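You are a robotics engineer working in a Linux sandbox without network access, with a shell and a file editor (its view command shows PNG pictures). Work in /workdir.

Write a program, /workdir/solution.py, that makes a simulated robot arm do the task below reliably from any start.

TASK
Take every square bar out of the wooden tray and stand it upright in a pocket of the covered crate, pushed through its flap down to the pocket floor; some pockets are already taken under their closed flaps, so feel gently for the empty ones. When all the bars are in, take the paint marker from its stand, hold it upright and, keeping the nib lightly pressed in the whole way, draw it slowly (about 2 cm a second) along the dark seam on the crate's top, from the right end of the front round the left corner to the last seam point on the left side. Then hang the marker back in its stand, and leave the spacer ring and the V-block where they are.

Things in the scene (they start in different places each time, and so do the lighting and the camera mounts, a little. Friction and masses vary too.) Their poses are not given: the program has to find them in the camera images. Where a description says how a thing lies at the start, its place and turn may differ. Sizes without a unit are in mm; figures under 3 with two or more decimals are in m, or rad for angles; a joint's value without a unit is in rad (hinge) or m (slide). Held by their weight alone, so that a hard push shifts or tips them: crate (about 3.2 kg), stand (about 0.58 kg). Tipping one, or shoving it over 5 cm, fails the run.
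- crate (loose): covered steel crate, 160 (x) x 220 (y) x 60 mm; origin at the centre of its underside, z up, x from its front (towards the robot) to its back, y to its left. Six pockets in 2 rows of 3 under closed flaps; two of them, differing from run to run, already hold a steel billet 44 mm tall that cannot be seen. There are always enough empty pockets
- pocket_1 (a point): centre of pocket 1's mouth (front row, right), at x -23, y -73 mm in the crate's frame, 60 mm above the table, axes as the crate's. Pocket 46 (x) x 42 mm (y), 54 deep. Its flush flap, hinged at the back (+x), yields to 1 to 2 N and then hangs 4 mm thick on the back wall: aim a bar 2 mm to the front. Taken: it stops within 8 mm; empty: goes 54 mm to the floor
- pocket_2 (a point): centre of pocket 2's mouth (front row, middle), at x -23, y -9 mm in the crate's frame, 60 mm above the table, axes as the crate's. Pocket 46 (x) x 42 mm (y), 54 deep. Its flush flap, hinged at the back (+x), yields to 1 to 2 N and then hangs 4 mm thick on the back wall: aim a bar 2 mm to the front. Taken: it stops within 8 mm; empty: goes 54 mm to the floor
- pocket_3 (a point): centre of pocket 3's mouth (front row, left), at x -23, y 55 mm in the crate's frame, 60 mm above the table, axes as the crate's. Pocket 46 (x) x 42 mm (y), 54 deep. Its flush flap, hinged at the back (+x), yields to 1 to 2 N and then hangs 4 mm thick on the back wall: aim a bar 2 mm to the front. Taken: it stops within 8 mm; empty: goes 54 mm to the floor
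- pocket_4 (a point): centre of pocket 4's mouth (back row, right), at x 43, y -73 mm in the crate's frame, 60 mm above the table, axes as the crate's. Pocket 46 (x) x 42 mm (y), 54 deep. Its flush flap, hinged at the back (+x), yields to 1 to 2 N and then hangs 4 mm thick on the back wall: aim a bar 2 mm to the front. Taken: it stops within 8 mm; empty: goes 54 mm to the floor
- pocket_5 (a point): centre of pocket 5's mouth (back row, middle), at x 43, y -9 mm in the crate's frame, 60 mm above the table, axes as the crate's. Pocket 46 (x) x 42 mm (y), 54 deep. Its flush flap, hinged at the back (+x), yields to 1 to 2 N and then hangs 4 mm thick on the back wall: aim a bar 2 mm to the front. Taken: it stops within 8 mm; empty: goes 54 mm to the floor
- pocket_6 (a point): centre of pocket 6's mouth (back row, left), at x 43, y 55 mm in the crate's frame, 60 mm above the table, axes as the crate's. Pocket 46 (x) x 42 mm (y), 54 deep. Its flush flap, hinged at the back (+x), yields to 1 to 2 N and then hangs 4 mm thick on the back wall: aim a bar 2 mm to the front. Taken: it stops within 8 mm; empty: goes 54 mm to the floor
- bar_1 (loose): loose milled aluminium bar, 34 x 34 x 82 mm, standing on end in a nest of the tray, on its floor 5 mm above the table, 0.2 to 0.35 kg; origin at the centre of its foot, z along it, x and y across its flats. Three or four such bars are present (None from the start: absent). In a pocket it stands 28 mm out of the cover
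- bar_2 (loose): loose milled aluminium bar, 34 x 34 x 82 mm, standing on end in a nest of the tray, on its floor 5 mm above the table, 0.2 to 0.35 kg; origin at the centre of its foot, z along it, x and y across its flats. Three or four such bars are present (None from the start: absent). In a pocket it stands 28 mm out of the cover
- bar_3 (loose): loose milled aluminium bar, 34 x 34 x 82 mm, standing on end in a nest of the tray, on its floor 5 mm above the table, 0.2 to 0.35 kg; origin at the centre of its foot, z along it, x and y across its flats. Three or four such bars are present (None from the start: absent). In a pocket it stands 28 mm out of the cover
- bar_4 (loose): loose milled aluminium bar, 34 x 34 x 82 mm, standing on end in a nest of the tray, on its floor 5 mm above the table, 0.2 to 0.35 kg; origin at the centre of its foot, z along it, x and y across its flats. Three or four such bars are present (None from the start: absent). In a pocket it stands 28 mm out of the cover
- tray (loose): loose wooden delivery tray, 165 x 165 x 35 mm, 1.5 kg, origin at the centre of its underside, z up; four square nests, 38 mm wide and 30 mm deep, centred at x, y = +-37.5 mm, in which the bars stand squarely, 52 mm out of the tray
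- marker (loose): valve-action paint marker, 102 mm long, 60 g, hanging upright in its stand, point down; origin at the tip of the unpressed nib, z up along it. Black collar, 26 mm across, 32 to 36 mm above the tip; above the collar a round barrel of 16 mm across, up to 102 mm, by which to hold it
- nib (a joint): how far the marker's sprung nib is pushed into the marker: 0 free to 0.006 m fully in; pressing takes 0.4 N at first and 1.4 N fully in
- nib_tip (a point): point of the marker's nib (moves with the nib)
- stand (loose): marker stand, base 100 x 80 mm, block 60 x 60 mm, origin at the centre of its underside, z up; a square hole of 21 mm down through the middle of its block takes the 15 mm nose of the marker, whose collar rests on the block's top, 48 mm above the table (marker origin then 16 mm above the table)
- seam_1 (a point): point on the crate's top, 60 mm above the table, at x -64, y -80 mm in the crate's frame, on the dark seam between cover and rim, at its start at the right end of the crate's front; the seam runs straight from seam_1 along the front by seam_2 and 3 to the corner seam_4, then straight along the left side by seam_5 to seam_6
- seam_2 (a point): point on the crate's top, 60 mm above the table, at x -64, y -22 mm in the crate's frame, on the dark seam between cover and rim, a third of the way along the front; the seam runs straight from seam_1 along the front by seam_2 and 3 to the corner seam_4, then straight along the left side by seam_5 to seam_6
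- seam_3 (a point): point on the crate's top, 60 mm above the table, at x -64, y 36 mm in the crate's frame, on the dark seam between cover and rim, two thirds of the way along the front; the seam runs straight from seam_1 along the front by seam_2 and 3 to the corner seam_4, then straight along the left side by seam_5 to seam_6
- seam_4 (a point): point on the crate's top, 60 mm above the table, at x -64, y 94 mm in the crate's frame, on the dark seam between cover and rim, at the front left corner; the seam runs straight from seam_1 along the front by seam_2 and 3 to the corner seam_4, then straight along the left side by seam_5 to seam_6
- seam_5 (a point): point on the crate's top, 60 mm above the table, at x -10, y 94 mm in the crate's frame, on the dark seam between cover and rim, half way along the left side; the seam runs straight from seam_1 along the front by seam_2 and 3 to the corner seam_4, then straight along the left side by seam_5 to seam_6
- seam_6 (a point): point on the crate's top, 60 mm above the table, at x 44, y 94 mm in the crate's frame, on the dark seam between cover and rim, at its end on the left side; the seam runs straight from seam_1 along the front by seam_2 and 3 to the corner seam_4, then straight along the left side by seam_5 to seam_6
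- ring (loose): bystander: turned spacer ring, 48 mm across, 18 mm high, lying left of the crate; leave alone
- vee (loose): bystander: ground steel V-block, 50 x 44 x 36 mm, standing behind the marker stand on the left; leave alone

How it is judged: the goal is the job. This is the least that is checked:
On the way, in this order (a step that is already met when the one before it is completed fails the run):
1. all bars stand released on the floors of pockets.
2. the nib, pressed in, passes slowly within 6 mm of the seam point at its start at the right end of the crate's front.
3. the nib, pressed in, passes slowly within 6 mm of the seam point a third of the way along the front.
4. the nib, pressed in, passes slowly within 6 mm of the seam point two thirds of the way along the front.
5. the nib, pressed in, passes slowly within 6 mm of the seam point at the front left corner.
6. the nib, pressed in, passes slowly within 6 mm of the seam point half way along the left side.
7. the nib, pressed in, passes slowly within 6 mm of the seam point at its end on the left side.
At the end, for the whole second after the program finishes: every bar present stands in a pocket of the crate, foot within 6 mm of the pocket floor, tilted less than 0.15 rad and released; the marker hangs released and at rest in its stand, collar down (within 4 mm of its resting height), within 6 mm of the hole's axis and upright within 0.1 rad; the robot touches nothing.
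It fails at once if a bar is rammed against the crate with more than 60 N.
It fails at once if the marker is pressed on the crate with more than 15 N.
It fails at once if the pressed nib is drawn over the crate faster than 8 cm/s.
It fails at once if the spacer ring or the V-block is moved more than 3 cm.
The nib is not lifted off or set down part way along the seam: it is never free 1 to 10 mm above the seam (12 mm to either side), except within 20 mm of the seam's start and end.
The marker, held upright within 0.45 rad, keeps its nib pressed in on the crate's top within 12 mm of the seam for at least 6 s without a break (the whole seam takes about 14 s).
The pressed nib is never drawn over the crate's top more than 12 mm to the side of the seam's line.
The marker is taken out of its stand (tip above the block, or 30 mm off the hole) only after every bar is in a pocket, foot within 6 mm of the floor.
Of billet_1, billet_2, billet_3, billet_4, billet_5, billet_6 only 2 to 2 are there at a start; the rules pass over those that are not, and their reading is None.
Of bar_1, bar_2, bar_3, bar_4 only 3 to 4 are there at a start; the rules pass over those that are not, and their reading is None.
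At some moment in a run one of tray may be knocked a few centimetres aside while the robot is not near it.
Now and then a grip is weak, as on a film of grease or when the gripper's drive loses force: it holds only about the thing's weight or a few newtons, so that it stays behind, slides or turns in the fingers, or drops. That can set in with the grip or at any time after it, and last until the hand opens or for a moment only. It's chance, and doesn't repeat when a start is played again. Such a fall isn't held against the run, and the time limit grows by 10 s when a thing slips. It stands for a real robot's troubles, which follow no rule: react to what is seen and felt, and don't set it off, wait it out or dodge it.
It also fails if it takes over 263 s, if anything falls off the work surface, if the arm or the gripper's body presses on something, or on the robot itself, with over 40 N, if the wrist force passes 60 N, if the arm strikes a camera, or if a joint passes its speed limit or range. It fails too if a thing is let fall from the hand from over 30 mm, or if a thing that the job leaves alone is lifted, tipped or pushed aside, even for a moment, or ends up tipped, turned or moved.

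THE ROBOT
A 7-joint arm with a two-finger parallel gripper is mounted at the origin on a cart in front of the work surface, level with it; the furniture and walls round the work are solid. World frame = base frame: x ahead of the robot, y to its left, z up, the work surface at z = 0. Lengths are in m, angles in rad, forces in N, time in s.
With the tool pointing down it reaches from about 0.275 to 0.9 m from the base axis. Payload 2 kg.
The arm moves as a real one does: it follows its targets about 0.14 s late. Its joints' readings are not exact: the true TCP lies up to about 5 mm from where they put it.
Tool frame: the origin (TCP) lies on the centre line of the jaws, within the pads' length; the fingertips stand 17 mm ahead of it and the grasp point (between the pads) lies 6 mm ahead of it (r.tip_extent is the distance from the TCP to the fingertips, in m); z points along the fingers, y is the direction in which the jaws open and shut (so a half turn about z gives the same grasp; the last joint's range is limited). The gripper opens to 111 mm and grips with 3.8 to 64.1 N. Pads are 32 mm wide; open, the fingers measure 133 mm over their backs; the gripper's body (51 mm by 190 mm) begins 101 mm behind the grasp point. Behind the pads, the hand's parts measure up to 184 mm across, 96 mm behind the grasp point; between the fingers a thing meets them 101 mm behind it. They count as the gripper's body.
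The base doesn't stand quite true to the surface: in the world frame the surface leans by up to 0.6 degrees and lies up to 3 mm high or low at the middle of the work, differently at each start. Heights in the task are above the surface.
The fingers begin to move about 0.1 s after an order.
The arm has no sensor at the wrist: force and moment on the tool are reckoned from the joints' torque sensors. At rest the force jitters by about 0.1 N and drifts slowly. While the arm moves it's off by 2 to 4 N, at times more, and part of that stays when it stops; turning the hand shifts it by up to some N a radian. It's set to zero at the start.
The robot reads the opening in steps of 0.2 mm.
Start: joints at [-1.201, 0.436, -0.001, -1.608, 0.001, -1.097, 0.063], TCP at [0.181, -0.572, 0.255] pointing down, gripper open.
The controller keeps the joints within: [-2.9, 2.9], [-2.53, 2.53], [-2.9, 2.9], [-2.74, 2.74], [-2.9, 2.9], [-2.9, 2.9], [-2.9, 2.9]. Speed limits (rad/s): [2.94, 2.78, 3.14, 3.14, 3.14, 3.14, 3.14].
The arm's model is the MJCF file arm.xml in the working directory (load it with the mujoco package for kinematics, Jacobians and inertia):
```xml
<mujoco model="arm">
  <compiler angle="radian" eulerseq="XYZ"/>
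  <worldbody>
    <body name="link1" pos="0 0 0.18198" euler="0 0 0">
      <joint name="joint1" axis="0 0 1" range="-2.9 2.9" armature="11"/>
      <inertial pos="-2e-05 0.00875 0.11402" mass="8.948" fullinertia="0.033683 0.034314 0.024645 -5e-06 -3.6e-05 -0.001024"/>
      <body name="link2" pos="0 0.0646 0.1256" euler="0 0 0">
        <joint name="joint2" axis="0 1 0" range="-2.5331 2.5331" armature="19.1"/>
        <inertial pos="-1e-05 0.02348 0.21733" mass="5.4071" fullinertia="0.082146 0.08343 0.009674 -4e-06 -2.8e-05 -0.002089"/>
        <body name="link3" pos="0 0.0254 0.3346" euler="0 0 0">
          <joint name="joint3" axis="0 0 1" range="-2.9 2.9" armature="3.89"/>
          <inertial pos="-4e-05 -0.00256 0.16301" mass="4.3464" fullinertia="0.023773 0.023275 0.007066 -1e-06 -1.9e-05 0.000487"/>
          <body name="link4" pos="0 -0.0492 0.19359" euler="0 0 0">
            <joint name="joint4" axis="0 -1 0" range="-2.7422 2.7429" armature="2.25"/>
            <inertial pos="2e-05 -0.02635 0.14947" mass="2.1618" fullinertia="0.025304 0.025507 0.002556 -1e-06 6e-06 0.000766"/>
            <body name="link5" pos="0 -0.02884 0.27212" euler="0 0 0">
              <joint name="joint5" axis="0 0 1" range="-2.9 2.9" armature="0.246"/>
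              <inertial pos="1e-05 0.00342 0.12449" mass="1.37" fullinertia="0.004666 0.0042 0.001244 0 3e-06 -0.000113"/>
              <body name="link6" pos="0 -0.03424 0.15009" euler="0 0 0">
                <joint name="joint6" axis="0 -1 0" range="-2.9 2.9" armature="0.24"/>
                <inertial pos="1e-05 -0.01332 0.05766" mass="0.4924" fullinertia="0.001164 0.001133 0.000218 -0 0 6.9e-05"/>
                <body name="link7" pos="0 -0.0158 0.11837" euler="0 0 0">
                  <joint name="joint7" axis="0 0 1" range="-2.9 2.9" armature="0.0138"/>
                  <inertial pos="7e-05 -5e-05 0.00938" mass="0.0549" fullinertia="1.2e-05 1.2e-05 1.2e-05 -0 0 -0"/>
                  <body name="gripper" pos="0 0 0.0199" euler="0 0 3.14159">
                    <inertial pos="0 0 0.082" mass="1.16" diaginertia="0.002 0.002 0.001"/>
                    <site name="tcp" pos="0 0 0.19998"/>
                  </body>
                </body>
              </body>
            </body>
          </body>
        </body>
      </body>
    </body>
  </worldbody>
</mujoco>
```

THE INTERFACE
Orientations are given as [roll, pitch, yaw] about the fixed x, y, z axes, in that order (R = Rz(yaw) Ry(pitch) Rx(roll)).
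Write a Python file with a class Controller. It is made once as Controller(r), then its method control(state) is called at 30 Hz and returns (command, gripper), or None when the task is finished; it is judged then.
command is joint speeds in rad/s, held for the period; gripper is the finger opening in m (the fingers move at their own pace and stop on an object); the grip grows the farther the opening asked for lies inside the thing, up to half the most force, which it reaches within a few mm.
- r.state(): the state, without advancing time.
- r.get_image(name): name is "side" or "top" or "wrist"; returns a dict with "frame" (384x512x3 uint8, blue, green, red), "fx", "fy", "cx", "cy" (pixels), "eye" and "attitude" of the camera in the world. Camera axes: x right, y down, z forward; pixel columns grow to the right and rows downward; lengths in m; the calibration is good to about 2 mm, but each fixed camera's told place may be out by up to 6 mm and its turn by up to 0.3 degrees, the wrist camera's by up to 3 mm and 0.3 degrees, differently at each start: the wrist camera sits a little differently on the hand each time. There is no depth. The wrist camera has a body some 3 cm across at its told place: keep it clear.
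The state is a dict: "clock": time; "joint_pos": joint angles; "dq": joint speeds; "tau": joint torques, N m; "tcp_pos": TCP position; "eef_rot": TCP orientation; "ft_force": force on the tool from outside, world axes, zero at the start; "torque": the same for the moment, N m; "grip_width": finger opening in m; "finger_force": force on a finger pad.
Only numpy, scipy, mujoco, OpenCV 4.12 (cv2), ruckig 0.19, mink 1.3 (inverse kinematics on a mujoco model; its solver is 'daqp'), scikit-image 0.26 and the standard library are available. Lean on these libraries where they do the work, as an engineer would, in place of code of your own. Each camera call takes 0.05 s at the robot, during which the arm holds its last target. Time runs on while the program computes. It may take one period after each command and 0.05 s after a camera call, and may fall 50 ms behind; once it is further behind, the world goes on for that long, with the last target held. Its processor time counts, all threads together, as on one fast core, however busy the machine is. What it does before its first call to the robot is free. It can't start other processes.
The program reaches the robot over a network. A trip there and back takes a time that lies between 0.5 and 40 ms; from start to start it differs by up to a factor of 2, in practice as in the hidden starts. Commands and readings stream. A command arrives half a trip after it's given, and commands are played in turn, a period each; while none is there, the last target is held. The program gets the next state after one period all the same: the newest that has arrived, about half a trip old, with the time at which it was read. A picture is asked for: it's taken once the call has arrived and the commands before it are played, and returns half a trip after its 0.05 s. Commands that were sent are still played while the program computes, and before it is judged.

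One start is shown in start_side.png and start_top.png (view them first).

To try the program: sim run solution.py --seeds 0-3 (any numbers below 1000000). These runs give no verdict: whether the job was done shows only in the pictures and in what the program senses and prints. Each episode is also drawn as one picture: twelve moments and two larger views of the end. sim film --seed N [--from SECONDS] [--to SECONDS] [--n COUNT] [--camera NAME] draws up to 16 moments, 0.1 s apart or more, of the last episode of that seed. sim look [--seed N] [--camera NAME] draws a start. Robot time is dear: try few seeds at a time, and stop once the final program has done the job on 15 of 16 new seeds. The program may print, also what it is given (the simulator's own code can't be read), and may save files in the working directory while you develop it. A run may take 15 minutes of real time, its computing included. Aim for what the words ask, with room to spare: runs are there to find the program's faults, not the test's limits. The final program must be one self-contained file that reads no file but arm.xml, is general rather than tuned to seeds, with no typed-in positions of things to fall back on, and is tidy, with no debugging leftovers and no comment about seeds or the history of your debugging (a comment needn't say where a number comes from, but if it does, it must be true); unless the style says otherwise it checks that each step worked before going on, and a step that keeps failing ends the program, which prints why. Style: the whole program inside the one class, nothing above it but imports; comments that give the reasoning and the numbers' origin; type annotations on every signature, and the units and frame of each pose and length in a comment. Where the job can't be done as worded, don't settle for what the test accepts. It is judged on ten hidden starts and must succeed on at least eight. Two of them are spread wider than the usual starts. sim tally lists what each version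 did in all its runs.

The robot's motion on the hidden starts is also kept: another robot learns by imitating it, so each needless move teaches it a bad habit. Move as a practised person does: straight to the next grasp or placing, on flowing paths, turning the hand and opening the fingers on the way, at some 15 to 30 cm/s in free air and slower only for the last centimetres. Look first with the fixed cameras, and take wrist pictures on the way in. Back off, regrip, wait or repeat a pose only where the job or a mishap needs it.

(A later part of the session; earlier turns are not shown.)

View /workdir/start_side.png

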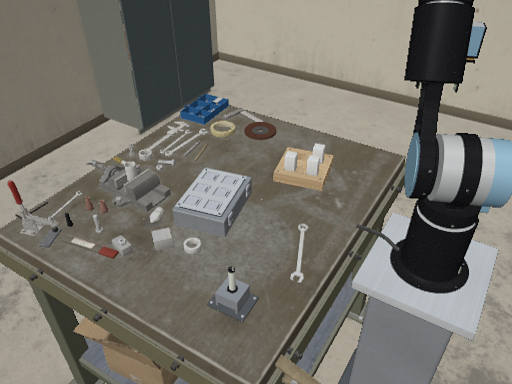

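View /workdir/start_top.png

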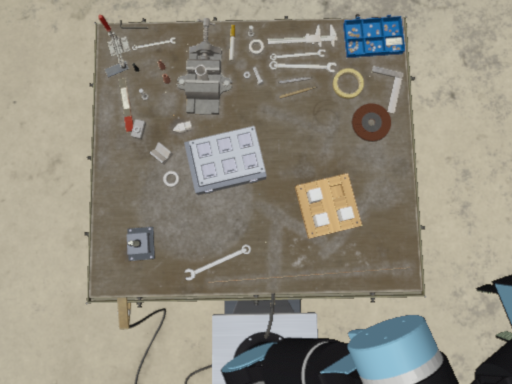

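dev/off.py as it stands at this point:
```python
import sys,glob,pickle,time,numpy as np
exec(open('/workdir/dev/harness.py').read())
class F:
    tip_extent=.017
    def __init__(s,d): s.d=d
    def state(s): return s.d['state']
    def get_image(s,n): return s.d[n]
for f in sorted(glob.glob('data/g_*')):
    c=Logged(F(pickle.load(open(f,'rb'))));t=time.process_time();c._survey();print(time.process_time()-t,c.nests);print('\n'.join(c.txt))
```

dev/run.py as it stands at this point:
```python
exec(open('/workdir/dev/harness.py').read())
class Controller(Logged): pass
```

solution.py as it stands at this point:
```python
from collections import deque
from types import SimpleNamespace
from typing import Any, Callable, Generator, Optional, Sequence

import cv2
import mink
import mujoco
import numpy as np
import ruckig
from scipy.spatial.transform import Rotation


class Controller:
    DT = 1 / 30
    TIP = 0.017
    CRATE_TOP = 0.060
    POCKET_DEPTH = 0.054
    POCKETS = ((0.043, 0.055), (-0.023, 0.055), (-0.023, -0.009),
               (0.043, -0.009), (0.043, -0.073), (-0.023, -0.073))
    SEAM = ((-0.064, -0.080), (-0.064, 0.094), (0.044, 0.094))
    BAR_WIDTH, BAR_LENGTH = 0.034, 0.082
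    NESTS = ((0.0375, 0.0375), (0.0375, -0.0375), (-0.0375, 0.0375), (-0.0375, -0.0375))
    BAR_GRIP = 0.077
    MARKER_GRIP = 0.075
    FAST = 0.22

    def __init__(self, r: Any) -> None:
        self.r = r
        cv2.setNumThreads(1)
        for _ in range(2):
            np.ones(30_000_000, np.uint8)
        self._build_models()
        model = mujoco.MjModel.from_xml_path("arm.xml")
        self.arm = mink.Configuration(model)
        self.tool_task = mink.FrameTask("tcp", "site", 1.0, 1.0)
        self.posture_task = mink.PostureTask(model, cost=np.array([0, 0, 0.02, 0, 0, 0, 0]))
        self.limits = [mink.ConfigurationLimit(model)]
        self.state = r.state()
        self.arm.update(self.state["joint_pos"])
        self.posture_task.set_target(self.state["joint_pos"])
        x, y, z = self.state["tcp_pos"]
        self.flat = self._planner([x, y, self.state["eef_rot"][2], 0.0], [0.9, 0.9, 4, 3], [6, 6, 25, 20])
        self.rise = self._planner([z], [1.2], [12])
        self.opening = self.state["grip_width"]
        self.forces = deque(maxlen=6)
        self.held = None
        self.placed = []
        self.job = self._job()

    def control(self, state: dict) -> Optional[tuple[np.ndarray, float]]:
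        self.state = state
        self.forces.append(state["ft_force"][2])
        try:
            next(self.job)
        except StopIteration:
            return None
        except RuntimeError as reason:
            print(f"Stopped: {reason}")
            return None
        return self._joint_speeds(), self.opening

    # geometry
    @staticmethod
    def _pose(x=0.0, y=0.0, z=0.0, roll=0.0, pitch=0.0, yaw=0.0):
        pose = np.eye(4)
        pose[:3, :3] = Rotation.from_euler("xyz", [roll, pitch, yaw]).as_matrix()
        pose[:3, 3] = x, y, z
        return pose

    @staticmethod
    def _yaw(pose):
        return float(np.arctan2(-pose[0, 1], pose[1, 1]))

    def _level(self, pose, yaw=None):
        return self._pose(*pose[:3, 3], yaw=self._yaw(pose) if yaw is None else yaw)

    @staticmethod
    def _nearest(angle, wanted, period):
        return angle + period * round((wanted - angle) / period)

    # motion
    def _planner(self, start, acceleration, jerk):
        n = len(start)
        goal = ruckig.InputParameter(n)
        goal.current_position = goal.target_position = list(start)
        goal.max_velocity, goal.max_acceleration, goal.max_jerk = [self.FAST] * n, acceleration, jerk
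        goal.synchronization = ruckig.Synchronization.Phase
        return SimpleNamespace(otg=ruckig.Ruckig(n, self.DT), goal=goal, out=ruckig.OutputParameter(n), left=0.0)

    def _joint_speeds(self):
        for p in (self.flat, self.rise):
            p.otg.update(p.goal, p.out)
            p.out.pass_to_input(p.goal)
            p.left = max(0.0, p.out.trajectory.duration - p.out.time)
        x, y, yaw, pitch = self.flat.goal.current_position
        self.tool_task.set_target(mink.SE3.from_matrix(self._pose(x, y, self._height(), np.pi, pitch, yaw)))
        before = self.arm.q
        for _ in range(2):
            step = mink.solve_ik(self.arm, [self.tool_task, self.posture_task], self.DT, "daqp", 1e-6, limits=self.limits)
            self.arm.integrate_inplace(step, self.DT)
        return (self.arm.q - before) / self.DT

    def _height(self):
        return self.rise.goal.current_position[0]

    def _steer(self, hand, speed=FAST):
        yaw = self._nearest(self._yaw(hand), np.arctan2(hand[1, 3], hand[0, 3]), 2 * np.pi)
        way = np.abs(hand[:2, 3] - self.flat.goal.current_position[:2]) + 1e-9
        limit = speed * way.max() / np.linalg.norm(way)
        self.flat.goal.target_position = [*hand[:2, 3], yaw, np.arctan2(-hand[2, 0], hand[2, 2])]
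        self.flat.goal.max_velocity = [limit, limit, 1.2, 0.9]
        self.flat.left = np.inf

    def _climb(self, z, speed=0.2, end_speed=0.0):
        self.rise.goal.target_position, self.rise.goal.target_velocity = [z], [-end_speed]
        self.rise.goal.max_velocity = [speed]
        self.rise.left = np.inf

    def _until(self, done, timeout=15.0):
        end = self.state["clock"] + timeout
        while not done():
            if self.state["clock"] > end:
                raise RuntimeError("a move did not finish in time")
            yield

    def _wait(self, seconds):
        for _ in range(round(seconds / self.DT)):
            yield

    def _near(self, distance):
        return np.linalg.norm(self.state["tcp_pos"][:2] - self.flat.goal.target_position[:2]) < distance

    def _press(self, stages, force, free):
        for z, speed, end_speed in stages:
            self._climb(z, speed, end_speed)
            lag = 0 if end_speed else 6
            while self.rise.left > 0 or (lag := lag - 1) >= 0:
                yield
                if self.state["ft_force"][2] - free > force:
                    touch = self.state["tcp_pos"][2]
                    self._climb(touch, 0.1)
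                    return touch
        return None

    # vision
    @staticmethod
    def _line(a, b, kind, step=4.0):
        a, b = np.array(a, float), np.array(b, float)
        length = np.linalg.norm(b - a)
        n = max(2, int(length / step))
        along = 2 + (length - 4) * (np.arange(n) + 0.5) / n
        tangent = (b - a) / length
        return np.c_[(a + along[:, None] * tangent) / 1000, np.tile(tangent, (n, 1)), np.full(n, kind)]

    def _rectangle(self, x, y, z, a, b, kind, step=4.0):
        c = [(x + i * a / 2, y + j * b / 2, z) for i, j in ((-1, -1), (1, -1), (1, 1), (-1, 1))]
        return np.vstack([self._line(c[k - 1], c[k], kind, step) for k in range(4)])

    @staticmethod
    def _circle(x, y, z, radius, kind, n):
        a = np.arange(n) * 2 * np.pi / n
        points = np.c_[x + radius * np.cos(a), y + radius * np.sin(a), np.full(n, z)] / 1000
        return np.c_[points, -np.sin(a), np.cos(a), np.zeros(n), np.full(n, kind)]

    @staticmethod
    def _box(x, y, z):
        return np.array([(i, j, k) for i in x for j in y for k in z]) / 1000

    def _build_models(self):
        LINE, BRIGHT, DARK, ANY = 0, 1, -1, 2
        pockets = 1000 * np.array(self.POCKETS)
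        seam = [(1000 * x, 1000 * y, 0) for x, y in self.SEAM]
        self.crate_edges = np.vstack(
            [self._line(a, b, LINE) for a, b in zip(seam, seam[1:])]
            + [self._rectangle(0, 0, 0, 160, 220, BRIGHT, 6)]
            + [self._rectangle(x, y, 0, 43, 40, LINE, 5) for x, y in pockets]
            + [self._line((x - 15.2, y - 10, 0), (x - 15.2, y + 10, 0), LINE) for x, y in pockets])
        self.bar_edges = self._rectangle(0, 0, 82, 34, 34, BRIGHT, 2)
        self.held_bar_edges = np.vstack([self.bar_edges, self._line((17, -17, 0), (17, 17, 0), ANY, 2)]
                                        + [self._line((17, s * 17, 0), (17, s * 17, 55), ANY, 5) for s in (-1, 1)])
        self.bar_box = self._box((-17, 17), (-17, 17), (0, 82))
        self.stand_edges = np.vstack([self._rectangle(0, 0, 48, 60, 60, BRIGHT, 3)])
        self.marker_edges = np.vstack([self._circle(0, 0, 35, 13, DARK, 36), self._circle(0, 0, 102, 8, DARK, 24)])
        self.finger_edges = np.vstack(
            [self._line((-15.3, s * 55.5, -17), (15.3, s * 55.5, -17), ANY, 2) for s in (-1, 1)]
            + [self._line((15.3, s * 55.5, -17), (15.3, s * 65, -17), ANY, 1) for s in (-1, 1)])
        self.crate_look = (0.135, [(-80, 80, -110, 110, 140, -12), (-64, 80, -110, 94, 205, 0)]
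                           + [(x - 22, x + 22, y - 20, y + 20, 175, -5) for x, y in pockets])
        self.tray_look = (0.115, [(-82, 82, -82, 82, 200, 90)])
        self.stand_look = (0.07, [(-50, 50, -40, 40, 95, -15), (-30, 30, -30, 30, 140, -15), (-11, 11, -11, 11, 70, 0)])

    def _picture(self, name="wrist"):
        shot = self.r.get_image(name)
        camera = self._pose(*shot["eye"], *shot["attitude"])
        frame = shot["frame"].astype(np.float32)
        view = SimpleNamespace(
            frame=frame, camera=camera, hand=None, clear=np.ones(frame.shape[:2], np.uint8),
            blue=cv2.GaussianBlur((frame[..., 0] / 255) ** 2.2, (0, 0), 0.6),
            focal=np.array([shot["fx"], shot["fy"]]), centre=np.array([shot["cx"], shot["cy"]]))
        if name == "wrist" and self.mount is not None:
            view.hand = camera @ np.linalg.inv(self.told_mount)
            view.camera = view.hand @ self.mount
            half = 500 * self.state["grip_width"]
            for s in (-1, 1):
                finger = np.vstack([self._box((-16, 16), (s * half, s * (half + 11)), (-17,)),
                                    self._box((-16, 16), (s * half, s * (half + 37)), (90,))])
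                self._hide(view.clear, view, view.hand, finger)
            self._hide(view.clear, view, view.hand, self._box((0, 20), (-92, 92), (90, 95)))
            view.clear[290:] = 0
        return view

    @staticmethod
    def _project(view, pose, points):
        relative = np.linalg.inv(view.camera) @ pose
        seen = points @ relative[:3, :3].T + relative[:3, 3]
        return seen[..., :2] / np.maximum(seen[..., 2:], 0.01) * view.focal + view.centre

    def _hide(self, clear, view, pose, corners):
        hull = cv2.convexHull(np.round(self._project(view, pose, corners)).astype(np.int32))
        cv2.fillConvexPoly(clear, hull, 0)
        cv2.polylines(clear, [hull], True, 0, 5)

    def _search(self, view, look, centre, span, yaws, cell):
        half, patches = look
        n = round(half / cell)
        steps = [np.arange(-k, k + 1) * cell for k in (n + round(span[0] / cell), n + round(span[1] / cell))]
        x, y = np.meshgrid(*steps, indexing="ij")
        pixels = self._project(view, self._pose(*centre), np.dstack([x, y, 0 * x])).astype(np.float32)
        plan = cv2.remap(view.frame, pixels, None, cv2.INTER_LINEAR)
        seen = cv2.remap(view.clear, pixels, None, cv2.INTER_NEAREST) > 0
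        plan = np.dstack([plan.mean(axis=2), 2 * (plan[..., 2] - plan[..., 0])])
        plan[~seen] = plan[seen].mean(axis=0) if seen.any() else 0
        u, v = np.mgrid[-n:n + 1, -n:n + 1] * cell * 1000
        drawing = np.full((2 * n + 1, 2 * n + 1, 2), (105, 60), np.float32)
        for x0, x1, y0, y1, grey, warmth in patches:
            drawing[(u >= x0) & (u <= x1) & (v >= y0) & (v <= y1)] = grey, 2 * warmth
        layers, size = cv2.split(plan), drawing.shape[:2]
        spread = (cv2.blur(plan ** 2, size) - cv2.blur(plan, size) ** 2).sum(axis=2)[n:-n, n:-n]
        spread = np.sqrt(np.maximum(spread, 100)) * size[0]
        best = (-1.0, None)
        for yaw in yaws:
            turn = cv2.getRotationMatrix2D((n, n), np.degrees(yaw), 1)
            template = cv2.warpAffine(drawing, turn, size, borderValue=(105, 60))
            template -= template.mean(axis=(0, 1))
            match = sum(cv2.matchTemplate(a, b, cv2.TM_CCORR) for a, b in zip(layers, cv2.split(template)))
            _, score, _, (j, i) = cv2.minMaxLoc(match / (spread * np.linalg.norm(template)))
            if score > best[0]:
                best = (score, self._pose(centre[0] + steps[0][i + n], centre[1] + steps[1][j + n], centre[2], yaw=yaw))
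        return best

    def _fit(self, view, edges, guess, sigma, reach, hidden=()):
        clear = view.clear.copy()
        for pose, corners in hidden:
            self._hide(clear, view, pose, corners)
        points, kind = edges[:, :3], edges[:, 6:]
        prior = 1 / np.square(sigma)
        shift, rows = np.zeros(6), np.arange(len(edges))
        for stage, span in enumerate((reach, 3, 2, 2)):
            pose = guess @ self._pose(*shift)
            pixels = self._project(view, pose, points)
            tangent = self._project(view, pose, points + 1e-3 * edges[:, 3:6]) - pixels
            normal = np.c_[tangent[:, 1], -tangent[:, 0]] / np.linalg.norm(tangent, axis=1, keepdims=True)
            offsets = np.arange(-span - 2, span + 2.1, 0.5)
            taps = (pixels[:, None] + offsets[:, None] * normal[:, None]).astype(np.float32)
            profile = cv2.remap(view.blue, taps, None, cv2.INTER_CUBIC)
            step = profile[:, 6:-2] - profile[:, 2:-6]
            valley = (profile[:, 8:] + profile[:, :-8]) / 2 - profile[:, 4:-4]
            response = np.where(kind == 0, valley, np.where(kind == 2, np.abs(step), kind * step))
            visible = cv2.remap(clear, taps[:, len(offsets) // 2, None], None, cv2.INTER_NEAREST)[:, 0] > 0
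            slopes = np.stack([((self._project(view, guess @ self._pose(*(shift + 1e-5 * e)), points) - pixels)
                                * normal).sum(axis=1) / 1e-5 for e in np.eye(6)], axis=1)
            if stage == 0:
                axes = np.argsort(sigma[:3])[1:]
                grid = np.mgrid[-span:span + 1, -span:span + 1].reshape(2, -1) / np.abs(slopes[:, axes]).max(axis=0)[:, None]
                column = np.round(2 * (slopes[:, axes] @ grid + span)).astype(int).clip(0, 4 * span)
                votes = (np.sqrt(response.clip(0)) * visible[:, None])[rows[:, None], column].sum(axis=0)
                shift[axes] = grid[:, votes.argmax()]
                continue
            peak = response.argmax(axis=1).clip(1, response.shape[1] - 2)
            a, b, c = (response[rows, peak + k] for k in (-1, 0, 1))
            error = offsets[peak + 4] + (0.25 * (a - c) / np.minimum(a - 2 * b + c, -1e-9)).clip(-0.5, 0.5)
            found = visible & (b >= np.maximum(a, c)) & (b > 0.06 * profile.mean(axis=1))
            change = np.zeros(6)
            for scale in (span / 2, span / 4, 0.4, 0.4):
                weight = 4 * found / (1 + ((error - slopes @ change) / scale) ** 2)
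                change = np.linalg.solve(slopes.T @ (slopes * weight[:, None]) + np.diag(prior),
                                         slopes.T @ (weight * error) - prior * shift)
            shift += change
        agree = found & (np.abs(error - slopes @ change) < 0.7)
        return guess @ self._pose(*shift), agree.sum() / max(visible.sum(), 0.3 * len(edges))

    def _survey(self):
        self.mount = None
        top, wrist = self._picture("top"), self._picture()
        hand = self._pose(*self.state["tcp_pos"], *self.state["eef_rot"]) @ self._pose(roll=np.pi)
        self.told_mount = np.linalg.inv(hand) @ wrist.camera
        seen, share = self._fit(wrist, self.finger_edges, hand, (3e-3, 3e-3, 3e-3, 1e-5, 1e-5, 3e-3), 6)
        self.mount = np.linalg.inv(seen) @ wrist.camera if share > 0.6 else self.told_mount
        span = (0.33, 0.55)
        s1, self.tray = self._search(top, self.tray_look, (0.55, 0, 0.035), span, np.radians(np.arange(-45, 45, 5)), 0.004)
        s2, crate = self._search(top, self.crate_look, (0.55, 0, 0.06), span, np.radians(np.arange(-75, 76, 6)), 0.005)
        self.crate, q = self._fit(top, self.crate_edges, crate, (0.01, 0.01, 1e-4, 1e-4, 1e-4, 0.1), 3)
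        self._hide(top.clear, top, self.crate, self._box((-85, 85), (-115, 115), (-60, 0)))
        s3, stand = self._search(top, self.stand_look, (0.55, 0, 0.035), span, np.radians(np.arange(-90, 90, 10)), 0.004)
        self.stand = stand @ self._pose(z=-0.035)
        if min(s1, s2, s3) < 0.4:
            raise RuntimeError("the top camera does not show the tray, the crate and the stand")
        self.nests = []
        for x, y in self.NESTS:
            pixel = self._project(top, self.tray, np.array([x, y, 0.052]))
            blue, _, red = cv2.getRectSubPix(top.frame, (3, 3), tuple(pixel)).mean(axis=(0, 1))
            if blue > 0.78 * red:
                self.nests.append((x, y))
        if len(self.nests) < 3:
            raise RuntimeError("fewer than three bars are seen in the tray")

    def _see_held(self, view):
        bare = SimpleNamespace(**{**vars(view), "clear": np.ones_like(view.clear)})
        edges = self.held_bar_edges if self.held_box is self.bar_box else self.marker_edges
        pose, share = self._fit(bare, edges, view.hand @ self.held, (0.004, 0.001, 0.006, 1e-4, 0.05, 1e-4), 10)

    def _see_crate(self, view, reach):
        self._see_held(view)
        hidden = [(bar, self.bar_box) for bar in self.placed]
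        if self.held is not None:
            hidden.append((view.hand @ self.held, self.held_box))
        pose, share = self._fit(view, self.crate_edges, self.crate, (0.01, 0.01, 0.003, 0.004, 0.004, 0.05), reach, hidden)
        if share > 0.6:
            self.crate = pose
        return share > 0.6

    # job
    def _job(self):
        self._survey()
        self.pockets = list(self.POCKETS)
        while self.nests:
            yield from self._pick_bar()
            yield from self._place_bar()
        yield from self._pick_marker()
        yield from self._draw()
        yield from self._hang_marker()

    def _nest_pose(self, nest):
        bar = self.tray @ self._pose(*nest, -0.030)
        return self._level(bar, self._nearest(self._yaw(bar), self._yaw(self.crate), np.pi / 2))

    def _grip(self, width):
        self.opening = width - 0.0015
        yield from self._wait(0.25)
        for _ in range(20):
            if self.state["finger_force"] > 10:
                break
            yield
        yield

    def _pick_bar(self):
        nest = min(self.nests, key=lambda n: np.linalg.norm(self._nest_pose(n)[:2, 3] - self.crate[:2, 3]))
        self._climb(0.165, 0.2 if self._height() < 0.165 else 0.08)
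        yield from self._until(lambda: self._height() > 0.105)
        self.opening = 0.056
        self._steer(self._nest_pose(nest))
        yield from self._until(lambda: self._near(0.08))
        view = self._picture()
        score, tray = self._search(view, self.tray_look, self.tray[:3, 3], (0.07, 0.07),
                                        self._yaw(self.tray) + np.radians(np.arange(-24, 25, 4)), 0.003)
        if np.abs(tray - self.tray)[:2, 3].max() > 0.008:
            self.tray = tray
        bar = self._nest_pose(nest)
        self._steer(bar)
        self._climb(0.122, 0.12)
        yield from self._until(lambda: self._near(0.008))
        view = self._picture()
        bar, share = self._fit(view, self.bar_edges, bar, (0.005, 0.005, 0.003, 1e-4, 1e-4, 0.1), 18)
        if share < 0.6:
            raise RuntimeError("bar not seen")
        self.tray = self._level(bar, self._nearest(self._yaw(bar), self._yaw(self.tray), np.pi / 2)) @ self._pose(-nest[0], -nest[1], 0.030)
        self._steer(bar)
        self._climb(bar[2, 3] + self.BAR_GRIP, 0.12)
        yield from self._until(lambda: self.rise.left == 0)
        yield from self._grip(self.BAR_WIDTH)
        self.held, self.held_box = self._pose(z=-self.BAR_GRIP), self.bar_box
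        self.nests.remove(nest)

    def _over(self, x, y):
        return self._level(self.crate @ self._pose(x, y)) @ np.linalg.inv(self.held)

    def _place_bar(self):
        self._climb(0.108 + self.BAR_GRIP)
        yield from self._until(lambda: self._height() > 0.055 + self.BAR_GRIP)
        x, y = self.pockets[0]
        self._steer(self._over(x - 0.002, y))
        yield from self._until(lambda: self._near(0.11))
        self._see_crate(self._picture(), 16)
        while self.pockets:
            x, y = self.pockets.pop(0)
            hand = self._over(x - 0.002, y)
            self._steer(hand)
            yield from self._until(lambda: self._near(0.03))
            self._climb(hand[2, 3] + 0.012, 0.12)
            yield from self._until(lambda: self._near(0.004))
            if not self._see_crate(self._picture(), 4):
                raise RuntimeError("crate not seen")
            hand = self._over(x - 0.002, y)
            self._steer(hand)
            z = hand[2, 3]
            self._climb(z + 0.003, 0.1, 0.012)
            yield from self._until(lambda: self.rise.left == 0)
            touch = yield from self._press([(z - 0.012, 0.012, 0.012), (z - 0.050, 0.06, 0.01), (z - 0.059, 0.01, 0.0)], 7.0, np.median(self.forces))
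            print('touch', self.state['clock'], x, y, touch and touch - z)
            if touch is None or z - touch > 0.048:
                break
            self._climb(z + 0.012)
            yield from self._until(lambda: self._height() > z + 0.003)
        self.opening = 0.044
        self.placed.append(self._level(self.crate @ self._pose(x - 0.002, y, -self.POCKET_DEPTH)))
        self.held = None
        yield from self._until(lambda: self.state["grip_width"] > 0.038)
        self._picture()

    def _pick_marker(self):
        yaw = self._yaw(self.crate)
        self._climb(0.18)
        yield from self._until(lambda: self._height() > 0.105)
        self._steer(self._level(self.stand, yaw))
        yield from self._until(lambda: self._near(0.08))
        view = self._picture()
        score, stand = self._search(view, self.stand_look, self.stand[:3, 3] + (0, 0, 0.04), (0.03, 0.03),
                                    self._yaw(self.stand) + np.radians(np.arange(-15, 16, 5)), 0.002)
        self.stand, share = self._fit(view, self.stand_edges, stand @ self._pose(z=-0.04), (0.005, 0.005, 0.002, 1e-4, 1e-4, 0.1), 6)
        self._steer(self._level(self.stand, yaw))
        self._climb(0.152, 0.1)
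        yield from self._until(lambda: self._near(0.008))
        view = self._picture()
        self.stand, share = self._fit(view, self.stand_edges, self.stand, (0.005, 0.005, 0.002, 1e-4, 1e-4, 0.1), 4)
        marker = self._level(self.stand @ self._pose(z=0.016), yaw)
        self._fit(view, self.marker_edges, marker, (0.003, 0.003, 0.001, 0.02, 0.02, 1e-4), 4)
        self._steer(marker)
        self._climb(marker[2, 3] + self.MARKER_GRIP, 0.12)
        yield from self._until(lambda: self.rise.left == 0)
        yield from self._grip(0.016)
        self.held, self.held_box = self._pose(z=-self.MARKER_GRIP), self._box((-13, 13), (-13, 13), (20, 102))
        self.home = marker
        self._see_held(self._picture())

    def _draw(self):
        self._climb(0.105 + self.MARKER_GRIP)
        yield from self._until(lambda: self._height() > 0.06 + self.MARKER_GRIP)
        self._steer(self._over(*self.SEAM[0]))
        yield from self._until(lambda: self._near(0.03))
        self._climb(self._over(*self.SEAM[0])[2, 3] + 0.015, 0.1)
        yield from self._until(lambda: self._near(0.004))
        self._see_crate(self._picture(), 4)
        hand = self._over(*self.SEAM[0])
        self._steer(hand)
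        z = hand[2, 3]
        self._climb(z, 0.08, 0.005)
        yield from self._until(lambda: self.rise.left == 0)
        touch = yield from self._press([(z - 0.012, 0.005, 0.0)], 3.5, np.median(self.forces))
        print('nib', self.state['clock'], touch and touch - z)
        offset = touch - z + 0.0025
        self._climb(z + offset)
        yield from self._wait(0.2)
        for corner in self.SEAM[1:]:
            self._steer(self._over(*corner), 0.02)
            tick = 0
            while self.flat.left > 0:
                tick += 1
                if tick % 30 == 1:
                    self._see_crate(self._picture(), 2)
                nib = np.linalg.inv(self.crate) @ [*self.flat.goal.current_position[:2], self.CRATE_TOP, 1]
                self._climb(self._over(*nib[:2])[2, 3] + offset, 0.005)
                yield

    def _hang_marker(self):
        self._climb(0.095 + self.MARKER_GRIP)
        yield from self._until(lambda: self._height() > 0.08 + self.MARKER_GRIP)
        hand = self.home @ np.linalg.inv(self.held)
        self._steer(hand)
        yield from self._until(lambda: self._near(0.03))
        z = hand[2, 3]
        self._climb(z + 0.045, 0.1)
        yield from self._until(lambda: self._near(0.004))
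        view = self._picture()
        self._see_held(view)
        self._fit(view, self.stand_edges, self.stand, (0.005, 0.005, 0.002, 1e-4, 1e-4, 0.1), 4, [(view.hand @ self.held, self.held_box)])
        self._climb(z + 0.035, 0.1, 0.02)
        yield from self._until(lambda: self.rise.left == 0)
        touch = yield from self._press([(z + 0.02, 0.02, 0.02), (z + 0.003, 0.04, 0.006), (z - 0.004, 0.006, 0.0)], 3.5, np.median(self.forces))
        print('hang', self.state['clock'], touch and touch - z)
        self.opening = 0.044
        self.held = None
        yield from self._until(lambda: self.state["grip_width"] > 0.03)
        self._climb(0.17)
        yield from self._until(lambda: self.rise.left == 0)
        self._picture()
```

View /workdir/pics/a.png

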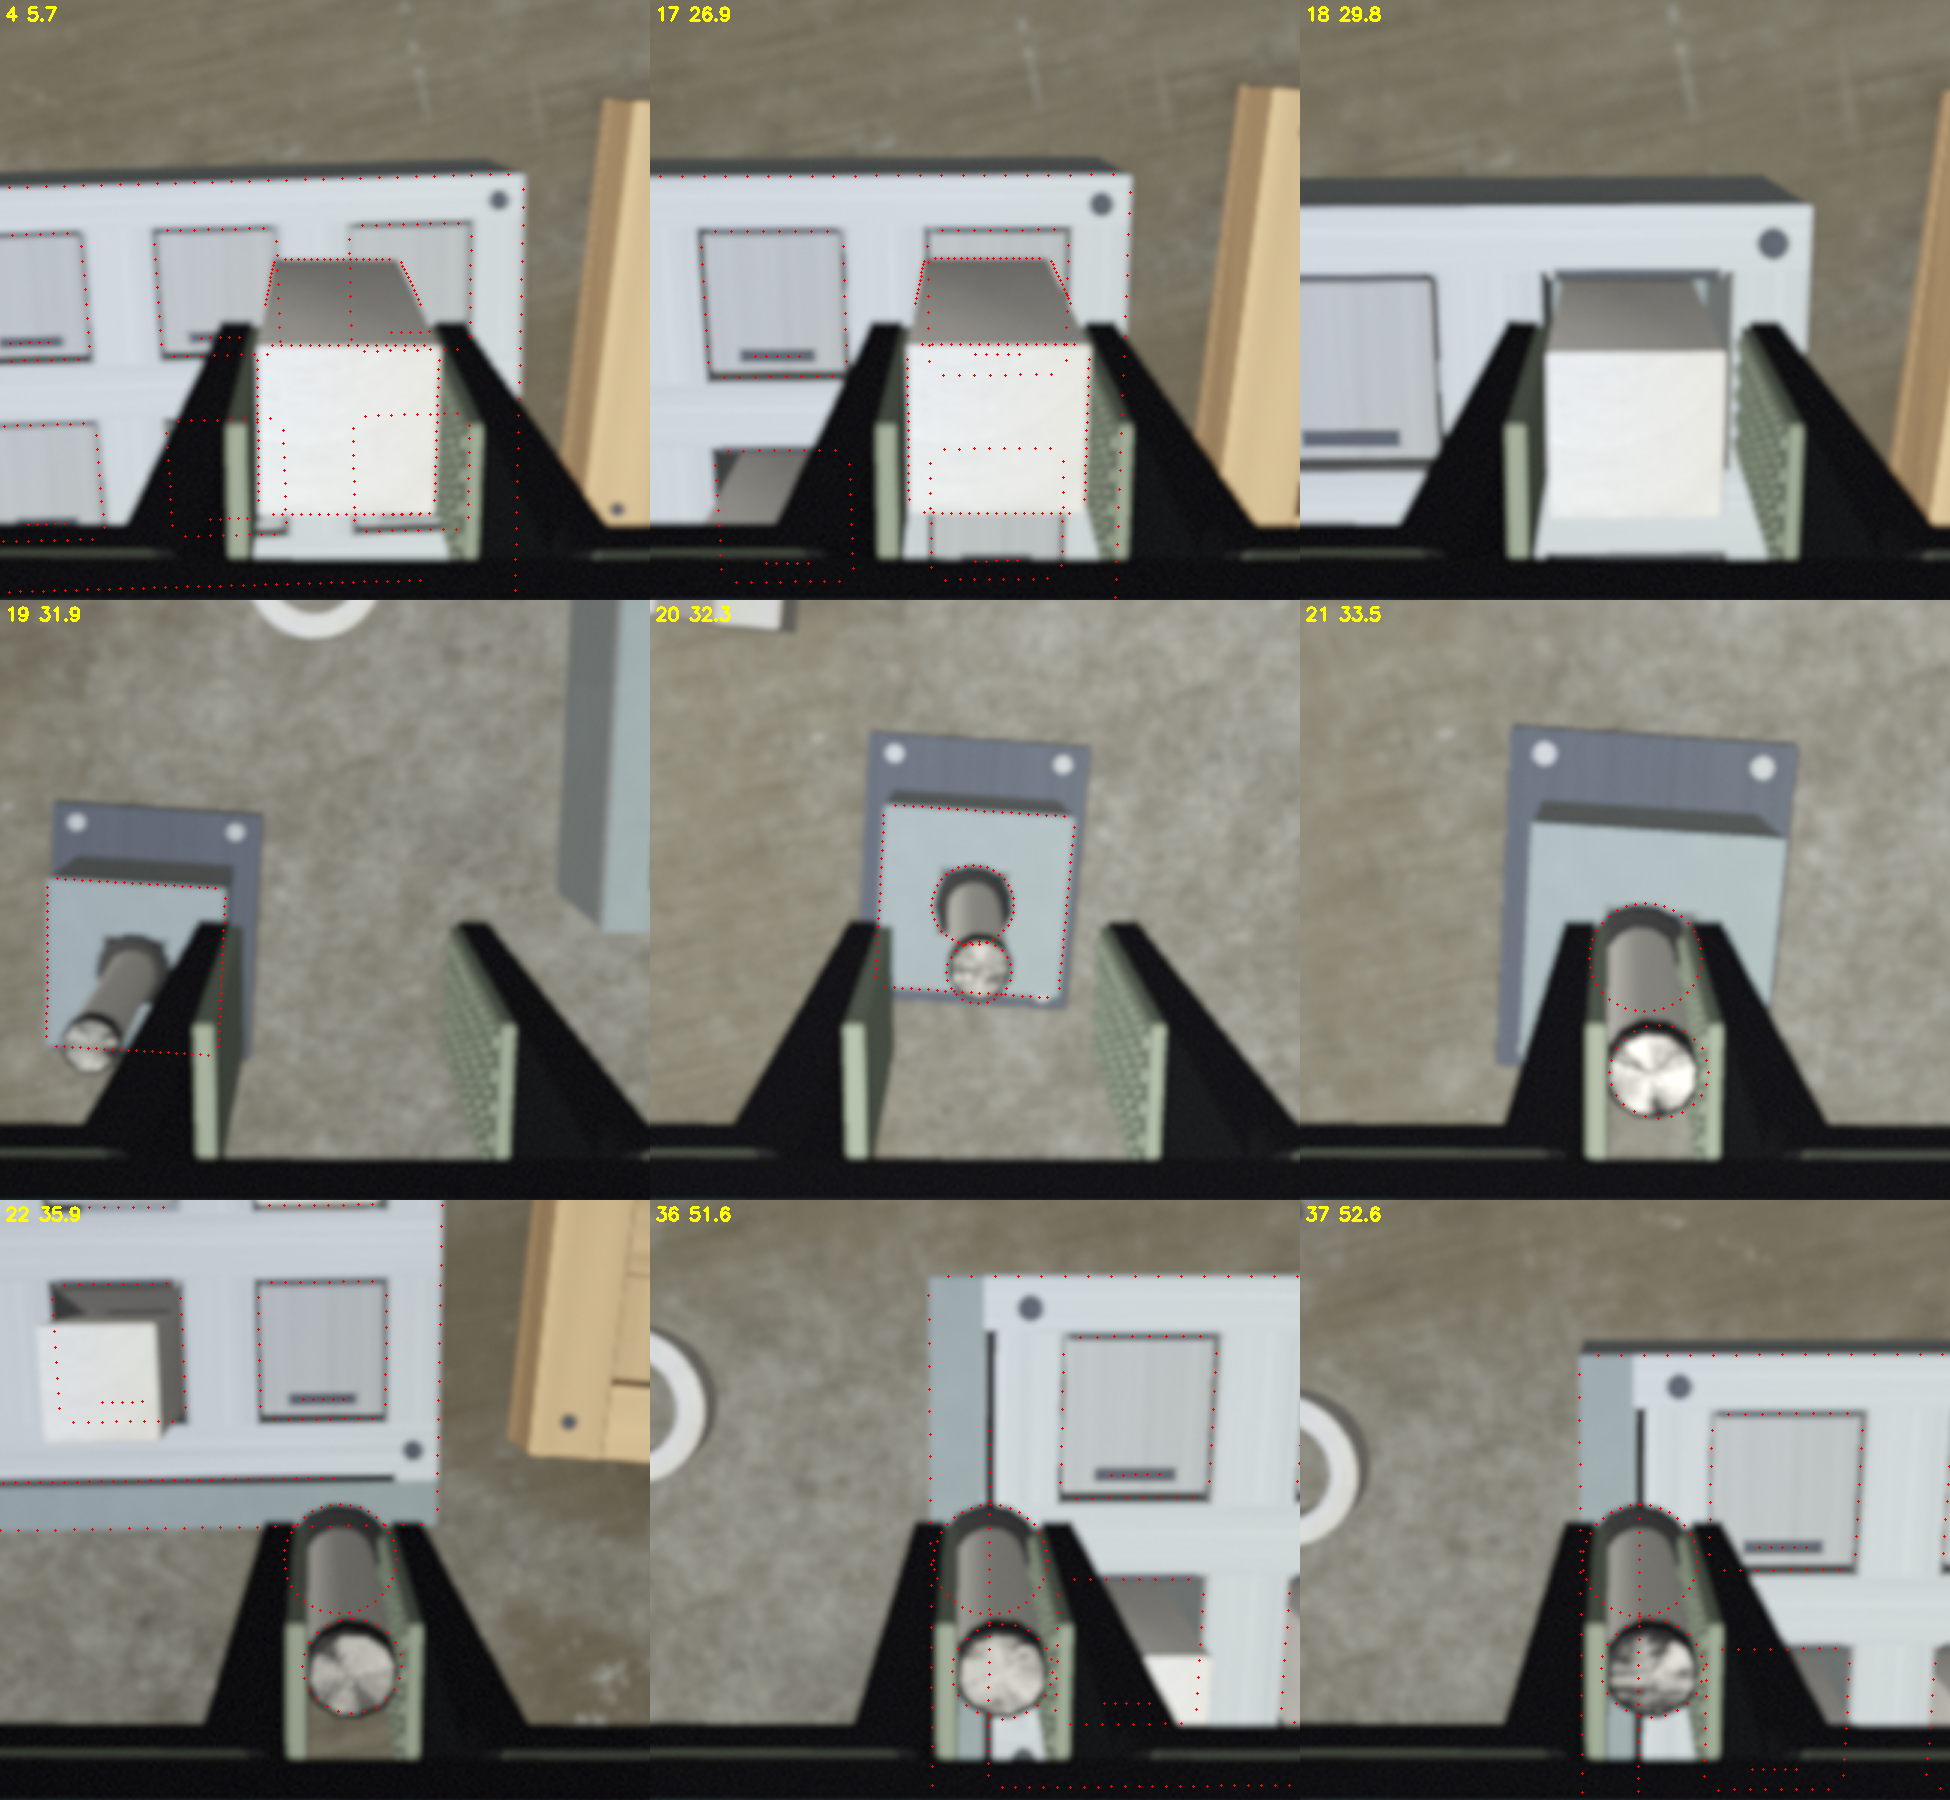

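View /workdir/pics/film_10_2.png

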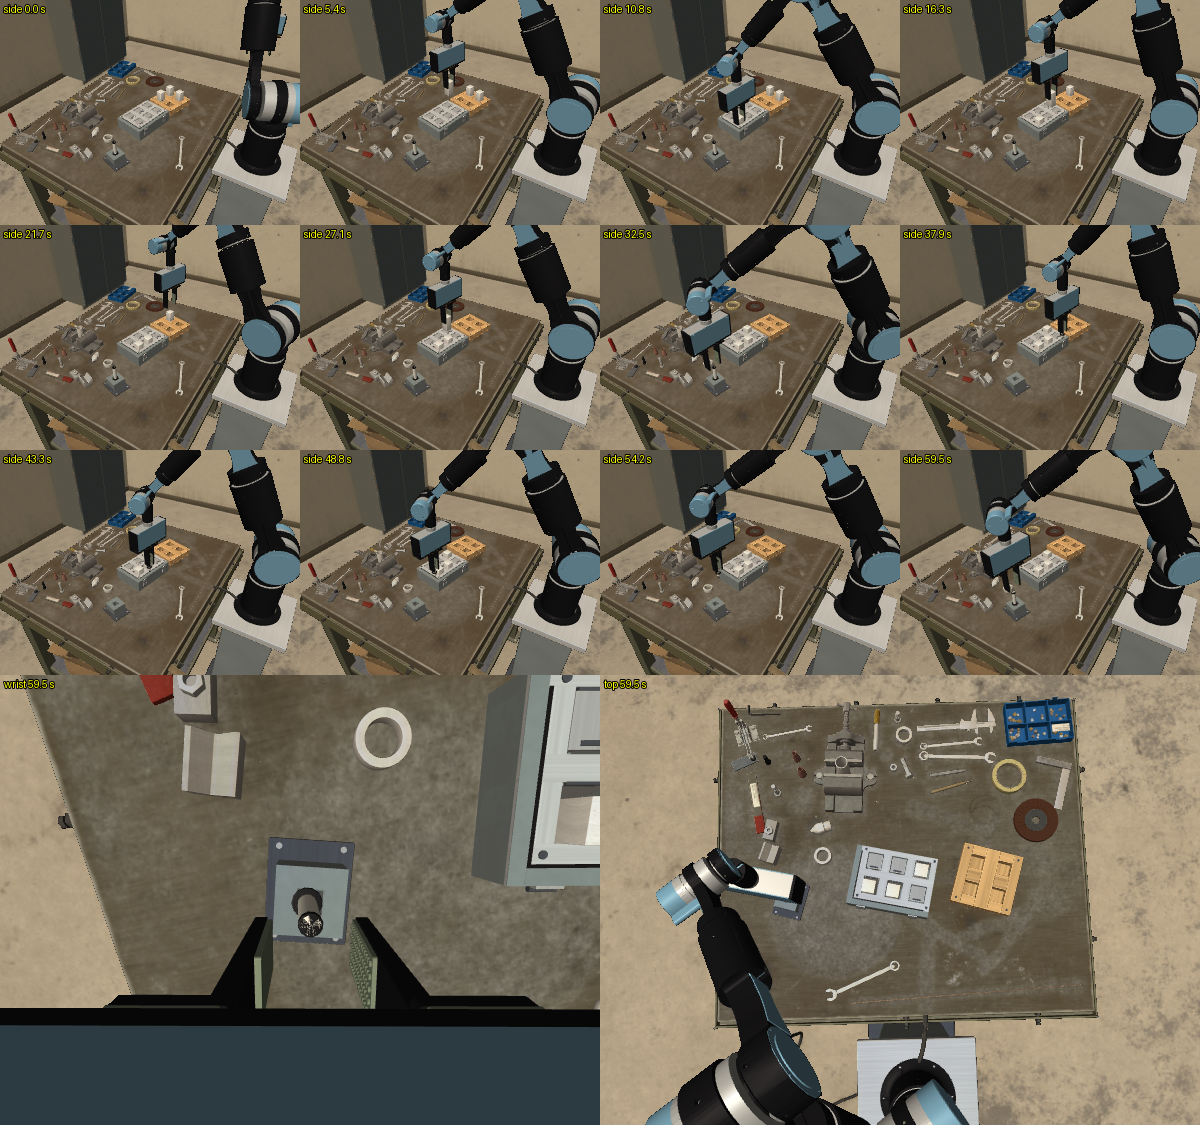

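```bash
cd /workdir; python - <<'E'
s=open('solution.py').read()
s=s.replace("""[self._line((-15.3, s * 55.5, -17), (15.3, s * 55.5, -17), ANY, 2) for s in (-1, 1)]
            + [self._line((15.3, s * 55.5, -17), (15.3, s * 65, -17), ANY, 1) for s in (-1, 1)])""",
"""[self._line((-s * 15.3, s * 55.5, -17), (s * 15.3, s * 55.5, -17), DARK, 2) for s in (-1, 1)]
            + [self._line((15.3, y, -17), (15.3, y + 9.5, -17), DARK, 1) for y in (-65, 55.5)])""")
s=s.replace("(3e-3, 3e-3, 3e-3, 1e-5, 1e-5, 3e-3), 6)","(3e-3, 3e-3, 2e-3, 1e-5, 1e-5, 3e-3), 7)")
s=s.replace("width - 0.0015","width - 0.004")
s=s.replace("""self._climb(z + 0.003, 0.1, 0.012)""","""self._climb(z + 0.001, 0.1, 0.008)""")
s=s.replace("[(z - 0.012, 0.012, 0.012), (z - 0.050, 0.06, 0.01), (z - 0.059, 0.01, 0.0)], 7.0","[(z - 0.010, 0.008, 0.008), (z - 0.052, 0.06, 0.008), (z - 0.059, 0.008, 0.0)], 5.0")
s=s.replace("""            print('touch', self.state['clock'], x, y, touch and touch - z)
""","""            print('touch %.1f' % self.state['clock'], touch and round(1e3 * (touch - z), 1), end='; ')
""")
open('solution.py','w').write(s)
E
cat > dev/run.py <<'E'
exec(open('/workdir/dev/harness.py').read())
class Controller(Logged):
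    weak=False; lost=False
    def after(s):
        s.held=None; s._steer(s._pose(*s.state['tcp_pos'],yaw=s.flat.goal.current_position[2])); s._climb(.25); s.opening=.111
        yield from s._wait(2)
        for n in ('wrist','top','side'): s._picture(n)
    def control(s,st):
        if s.held is not None and not s.lost:
            w=st['finger_force']<25
            if w!=s.weak: print('WEAK' if w else 'FIRM',st['clock'],st['finger_force']); s.weak=w
            if st['grip_width']<s.opening+.001: print('LOST',st['clock'],st['tcp_pos']); s.lost=True; s.job=s.after()
        return super().control(st)
E
python dev/off.py | grep finger;  sim run dev/run.py --seeds 3-10
```

```text
0.16 #1 fit ['finger_edges'] [ 179.2 -570.9  255.8    0.     0.   -72.5] q=0.92 d=[-1.6 -1.1  0.3 -0.   0.  -0.1] hand 
0.16 #1 fit ['finger_edges'] [ 181.9 -570.4  256.1    0.     0.   -72.4] q=0.90 d=[-0.9  1.6  0.9  0.   0.   0. ] hand 
0.15 #1 fit ['finger_edges'] [ 180.5 -572.9  257.6    0.    -0.   -72.4] q=0.88 d=[ 0.7 -0.5  2.1  0.  -0.   0.1] hand 
0.15 #1 fit ['finger_edges'] [ 179.2 -571.2  256.8    0.     0.   -72.2] q=0.90 d=[-0.9 -1.2  1.6  0.   0.   0.2] hand 
0.15 #1 fit ['finger_edges'] [ 180.6 -573.5  253.9    0.     0.   -72.6] q=0.90 d=[ 1.2 -0.6 -1.5 -0.  -0.  -0.1] hand 
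0.15 #1 fit ['finger_edges'] [ 180.3 -575.   255.     0.     0.   -72.7] q=0.90 d=[ 3.  -1.2 -0.2 -0.   0.  -0.2] hand 
seed 3: ran (57.58 s, 0.27 s of it while the program computed)
  peaks (forces smoothed over 0.04 s; joint_speed as a share of its limit): {'wrist_N': 15.22, 'joint_speed': 0.26}
  printed:
    touch 9.7 -55.5; touch 19.0 -56.6; touch 28.2 -56.6; nib 35.95 -0.007340525702780237
    hang 55.1667 -0.00040120225699066814
    /workdir/data/r_216625642.pkl
seed 4: ran (61.4 s, 0.12 s of it while the program computed)
  peaks (forces smoothed over 0.04 s; joint_speed as a share of its limit): {'wrist_N': 13.55, 'joint_speed': 0.15}
  printed:
    touch 7.7 -2.6; touch 11.6 -53.9; touch 18.6 -3.6; touch 22.6 -54.9; touch 31.8 -55.3; nib 39.5667 -0.005878397415763292
    hang 59.1833 -0.0004378538728383313
    /workdir/data/r_216624622.pkl
seed 5: ran (61.11 s, 0.11 s of it while the program computed)
  peaks (forces smoothed over 0.04 s; joint_speed as a share of its limit): {'wrist_N': 13.04, 'joint_speed': 0.15}
  printed:
    touch 9.2 -54.2; touch 16.8 -2.5; touch 20.8 -54.3; touch 30.2 -54.8; nib 38.9 -0.006120473923766134
    hang 58.8917 -0.00024543578936084276
    /workdir/data/r_216622741.pkl
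seed 6: ran (57.84 s, 0.1 s of it while the program computed)
  peaks (forces smoothed over 0.04 s; joint_speed as a share of its limit): {'wrist_N': 18.08, 'joint_speed': 0.31}
  printed:
    touch 7.2 -3.0; touch 11.2 -54.6; touch 20.2 -55.9; touch 28.9 -55.0; nib 36.5 -0.007077500770589051
    hang 55.625 -0.0005537028821048923
    /workdir/data/r_216627547.pkl
seed 7: ran (68.9 s, 0.05 s of it while the program computed)
  peaks (forces smoothed over 0.04 s; joint_speed as a share of its limit): {'wrist_N': 16.19, 'joint_speed': 0.18}
  printed:
    touch 9.4 -53.2; touch 18.7 -53.7; touch 26.4 -2.8; touch 30.4 -54.6; touch 39.5 -53.9; nib 47.3583 -0.00694618579982606
    hang 66.6833 -0.0005499176411914719
    /workdir/data/r_216721437.pkl
seed 8: ran (68.74 s, 0.12 s of it while the program computed)
  peaks (forces smoothed over 0.04 s; joint_speed as a share of its limit): {'wrist_N': 21.01, 'joint_speed': 0.27}
  printed:
    touch 9.0 -54.6; touch 18.7 -55.0; touch 28.3 -56.5; touch 38.2 -56.6; nib 46.9417 -0.007211176923423296
    hang 66.525 -0.0005870134317940423
    /workdir/data/r_216725808.pkl
seed 9: ran (69.94 s, 0.06 s of it while the program computed)
  peaks (forces smoothed over 0.04 s; joint_speed as a share of its limit): {'wrist_N': 22.61, 'joint_speed': 0.2}
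  printed:
    touch 7.6 -2.9; touch 11.6 -54.6; touch 18.7 -3.9; touch 22.8 -55.4; WEAK 29.45 21.58169835805893
    FIRM 29.85 32.054906487464905
    touch 31.1 -50.8; touch 40.2 -56.0; nib 48.4333 -0.008214179484168471
    hang 67.6917 -0.0006276918172484491
    /workdir/data/r_216731215.pkl
seed 10: ran (65.45 s, 0.15 s of it while the program computed)
  peaks (forces smoothed over 0.04 s; joint_speed as a share of its limit): {'wrist_N': 11.11, 'joint_speed': 0.38}
  printed:
    touch 8.2 -3.6; touch 12.2 -55.3; touch 22.3 -55.9; touch 30.8 -4.9; touch 34.8 -55.7; nib 43.275 -0.006572113123422874
    hang 63.1333 -0.0005508546420737032
    /workdir/data/r_216728155.pkl
seed 3 drawn, picture: /workdir/pics/film_18_3.png
seed 4 drawn, picture: /workdir/pics/film_18_4.png
seed 5 drawn, picture: /workdir/pics/film_18_5.png
seed 6 drawn, picture: /workdir/pics/film_18_6.png
seed 7 drawn, picture: /workdir/pics/film_18_7.png
seed 8 drawn, picture: /workdir/pics/film_18_8.png
seed 9 drawn, picture: /workdir/pics/film_18_9.png
seed 10 drawn, picture: /workdir/pics/film_18_10.png
8 run
```

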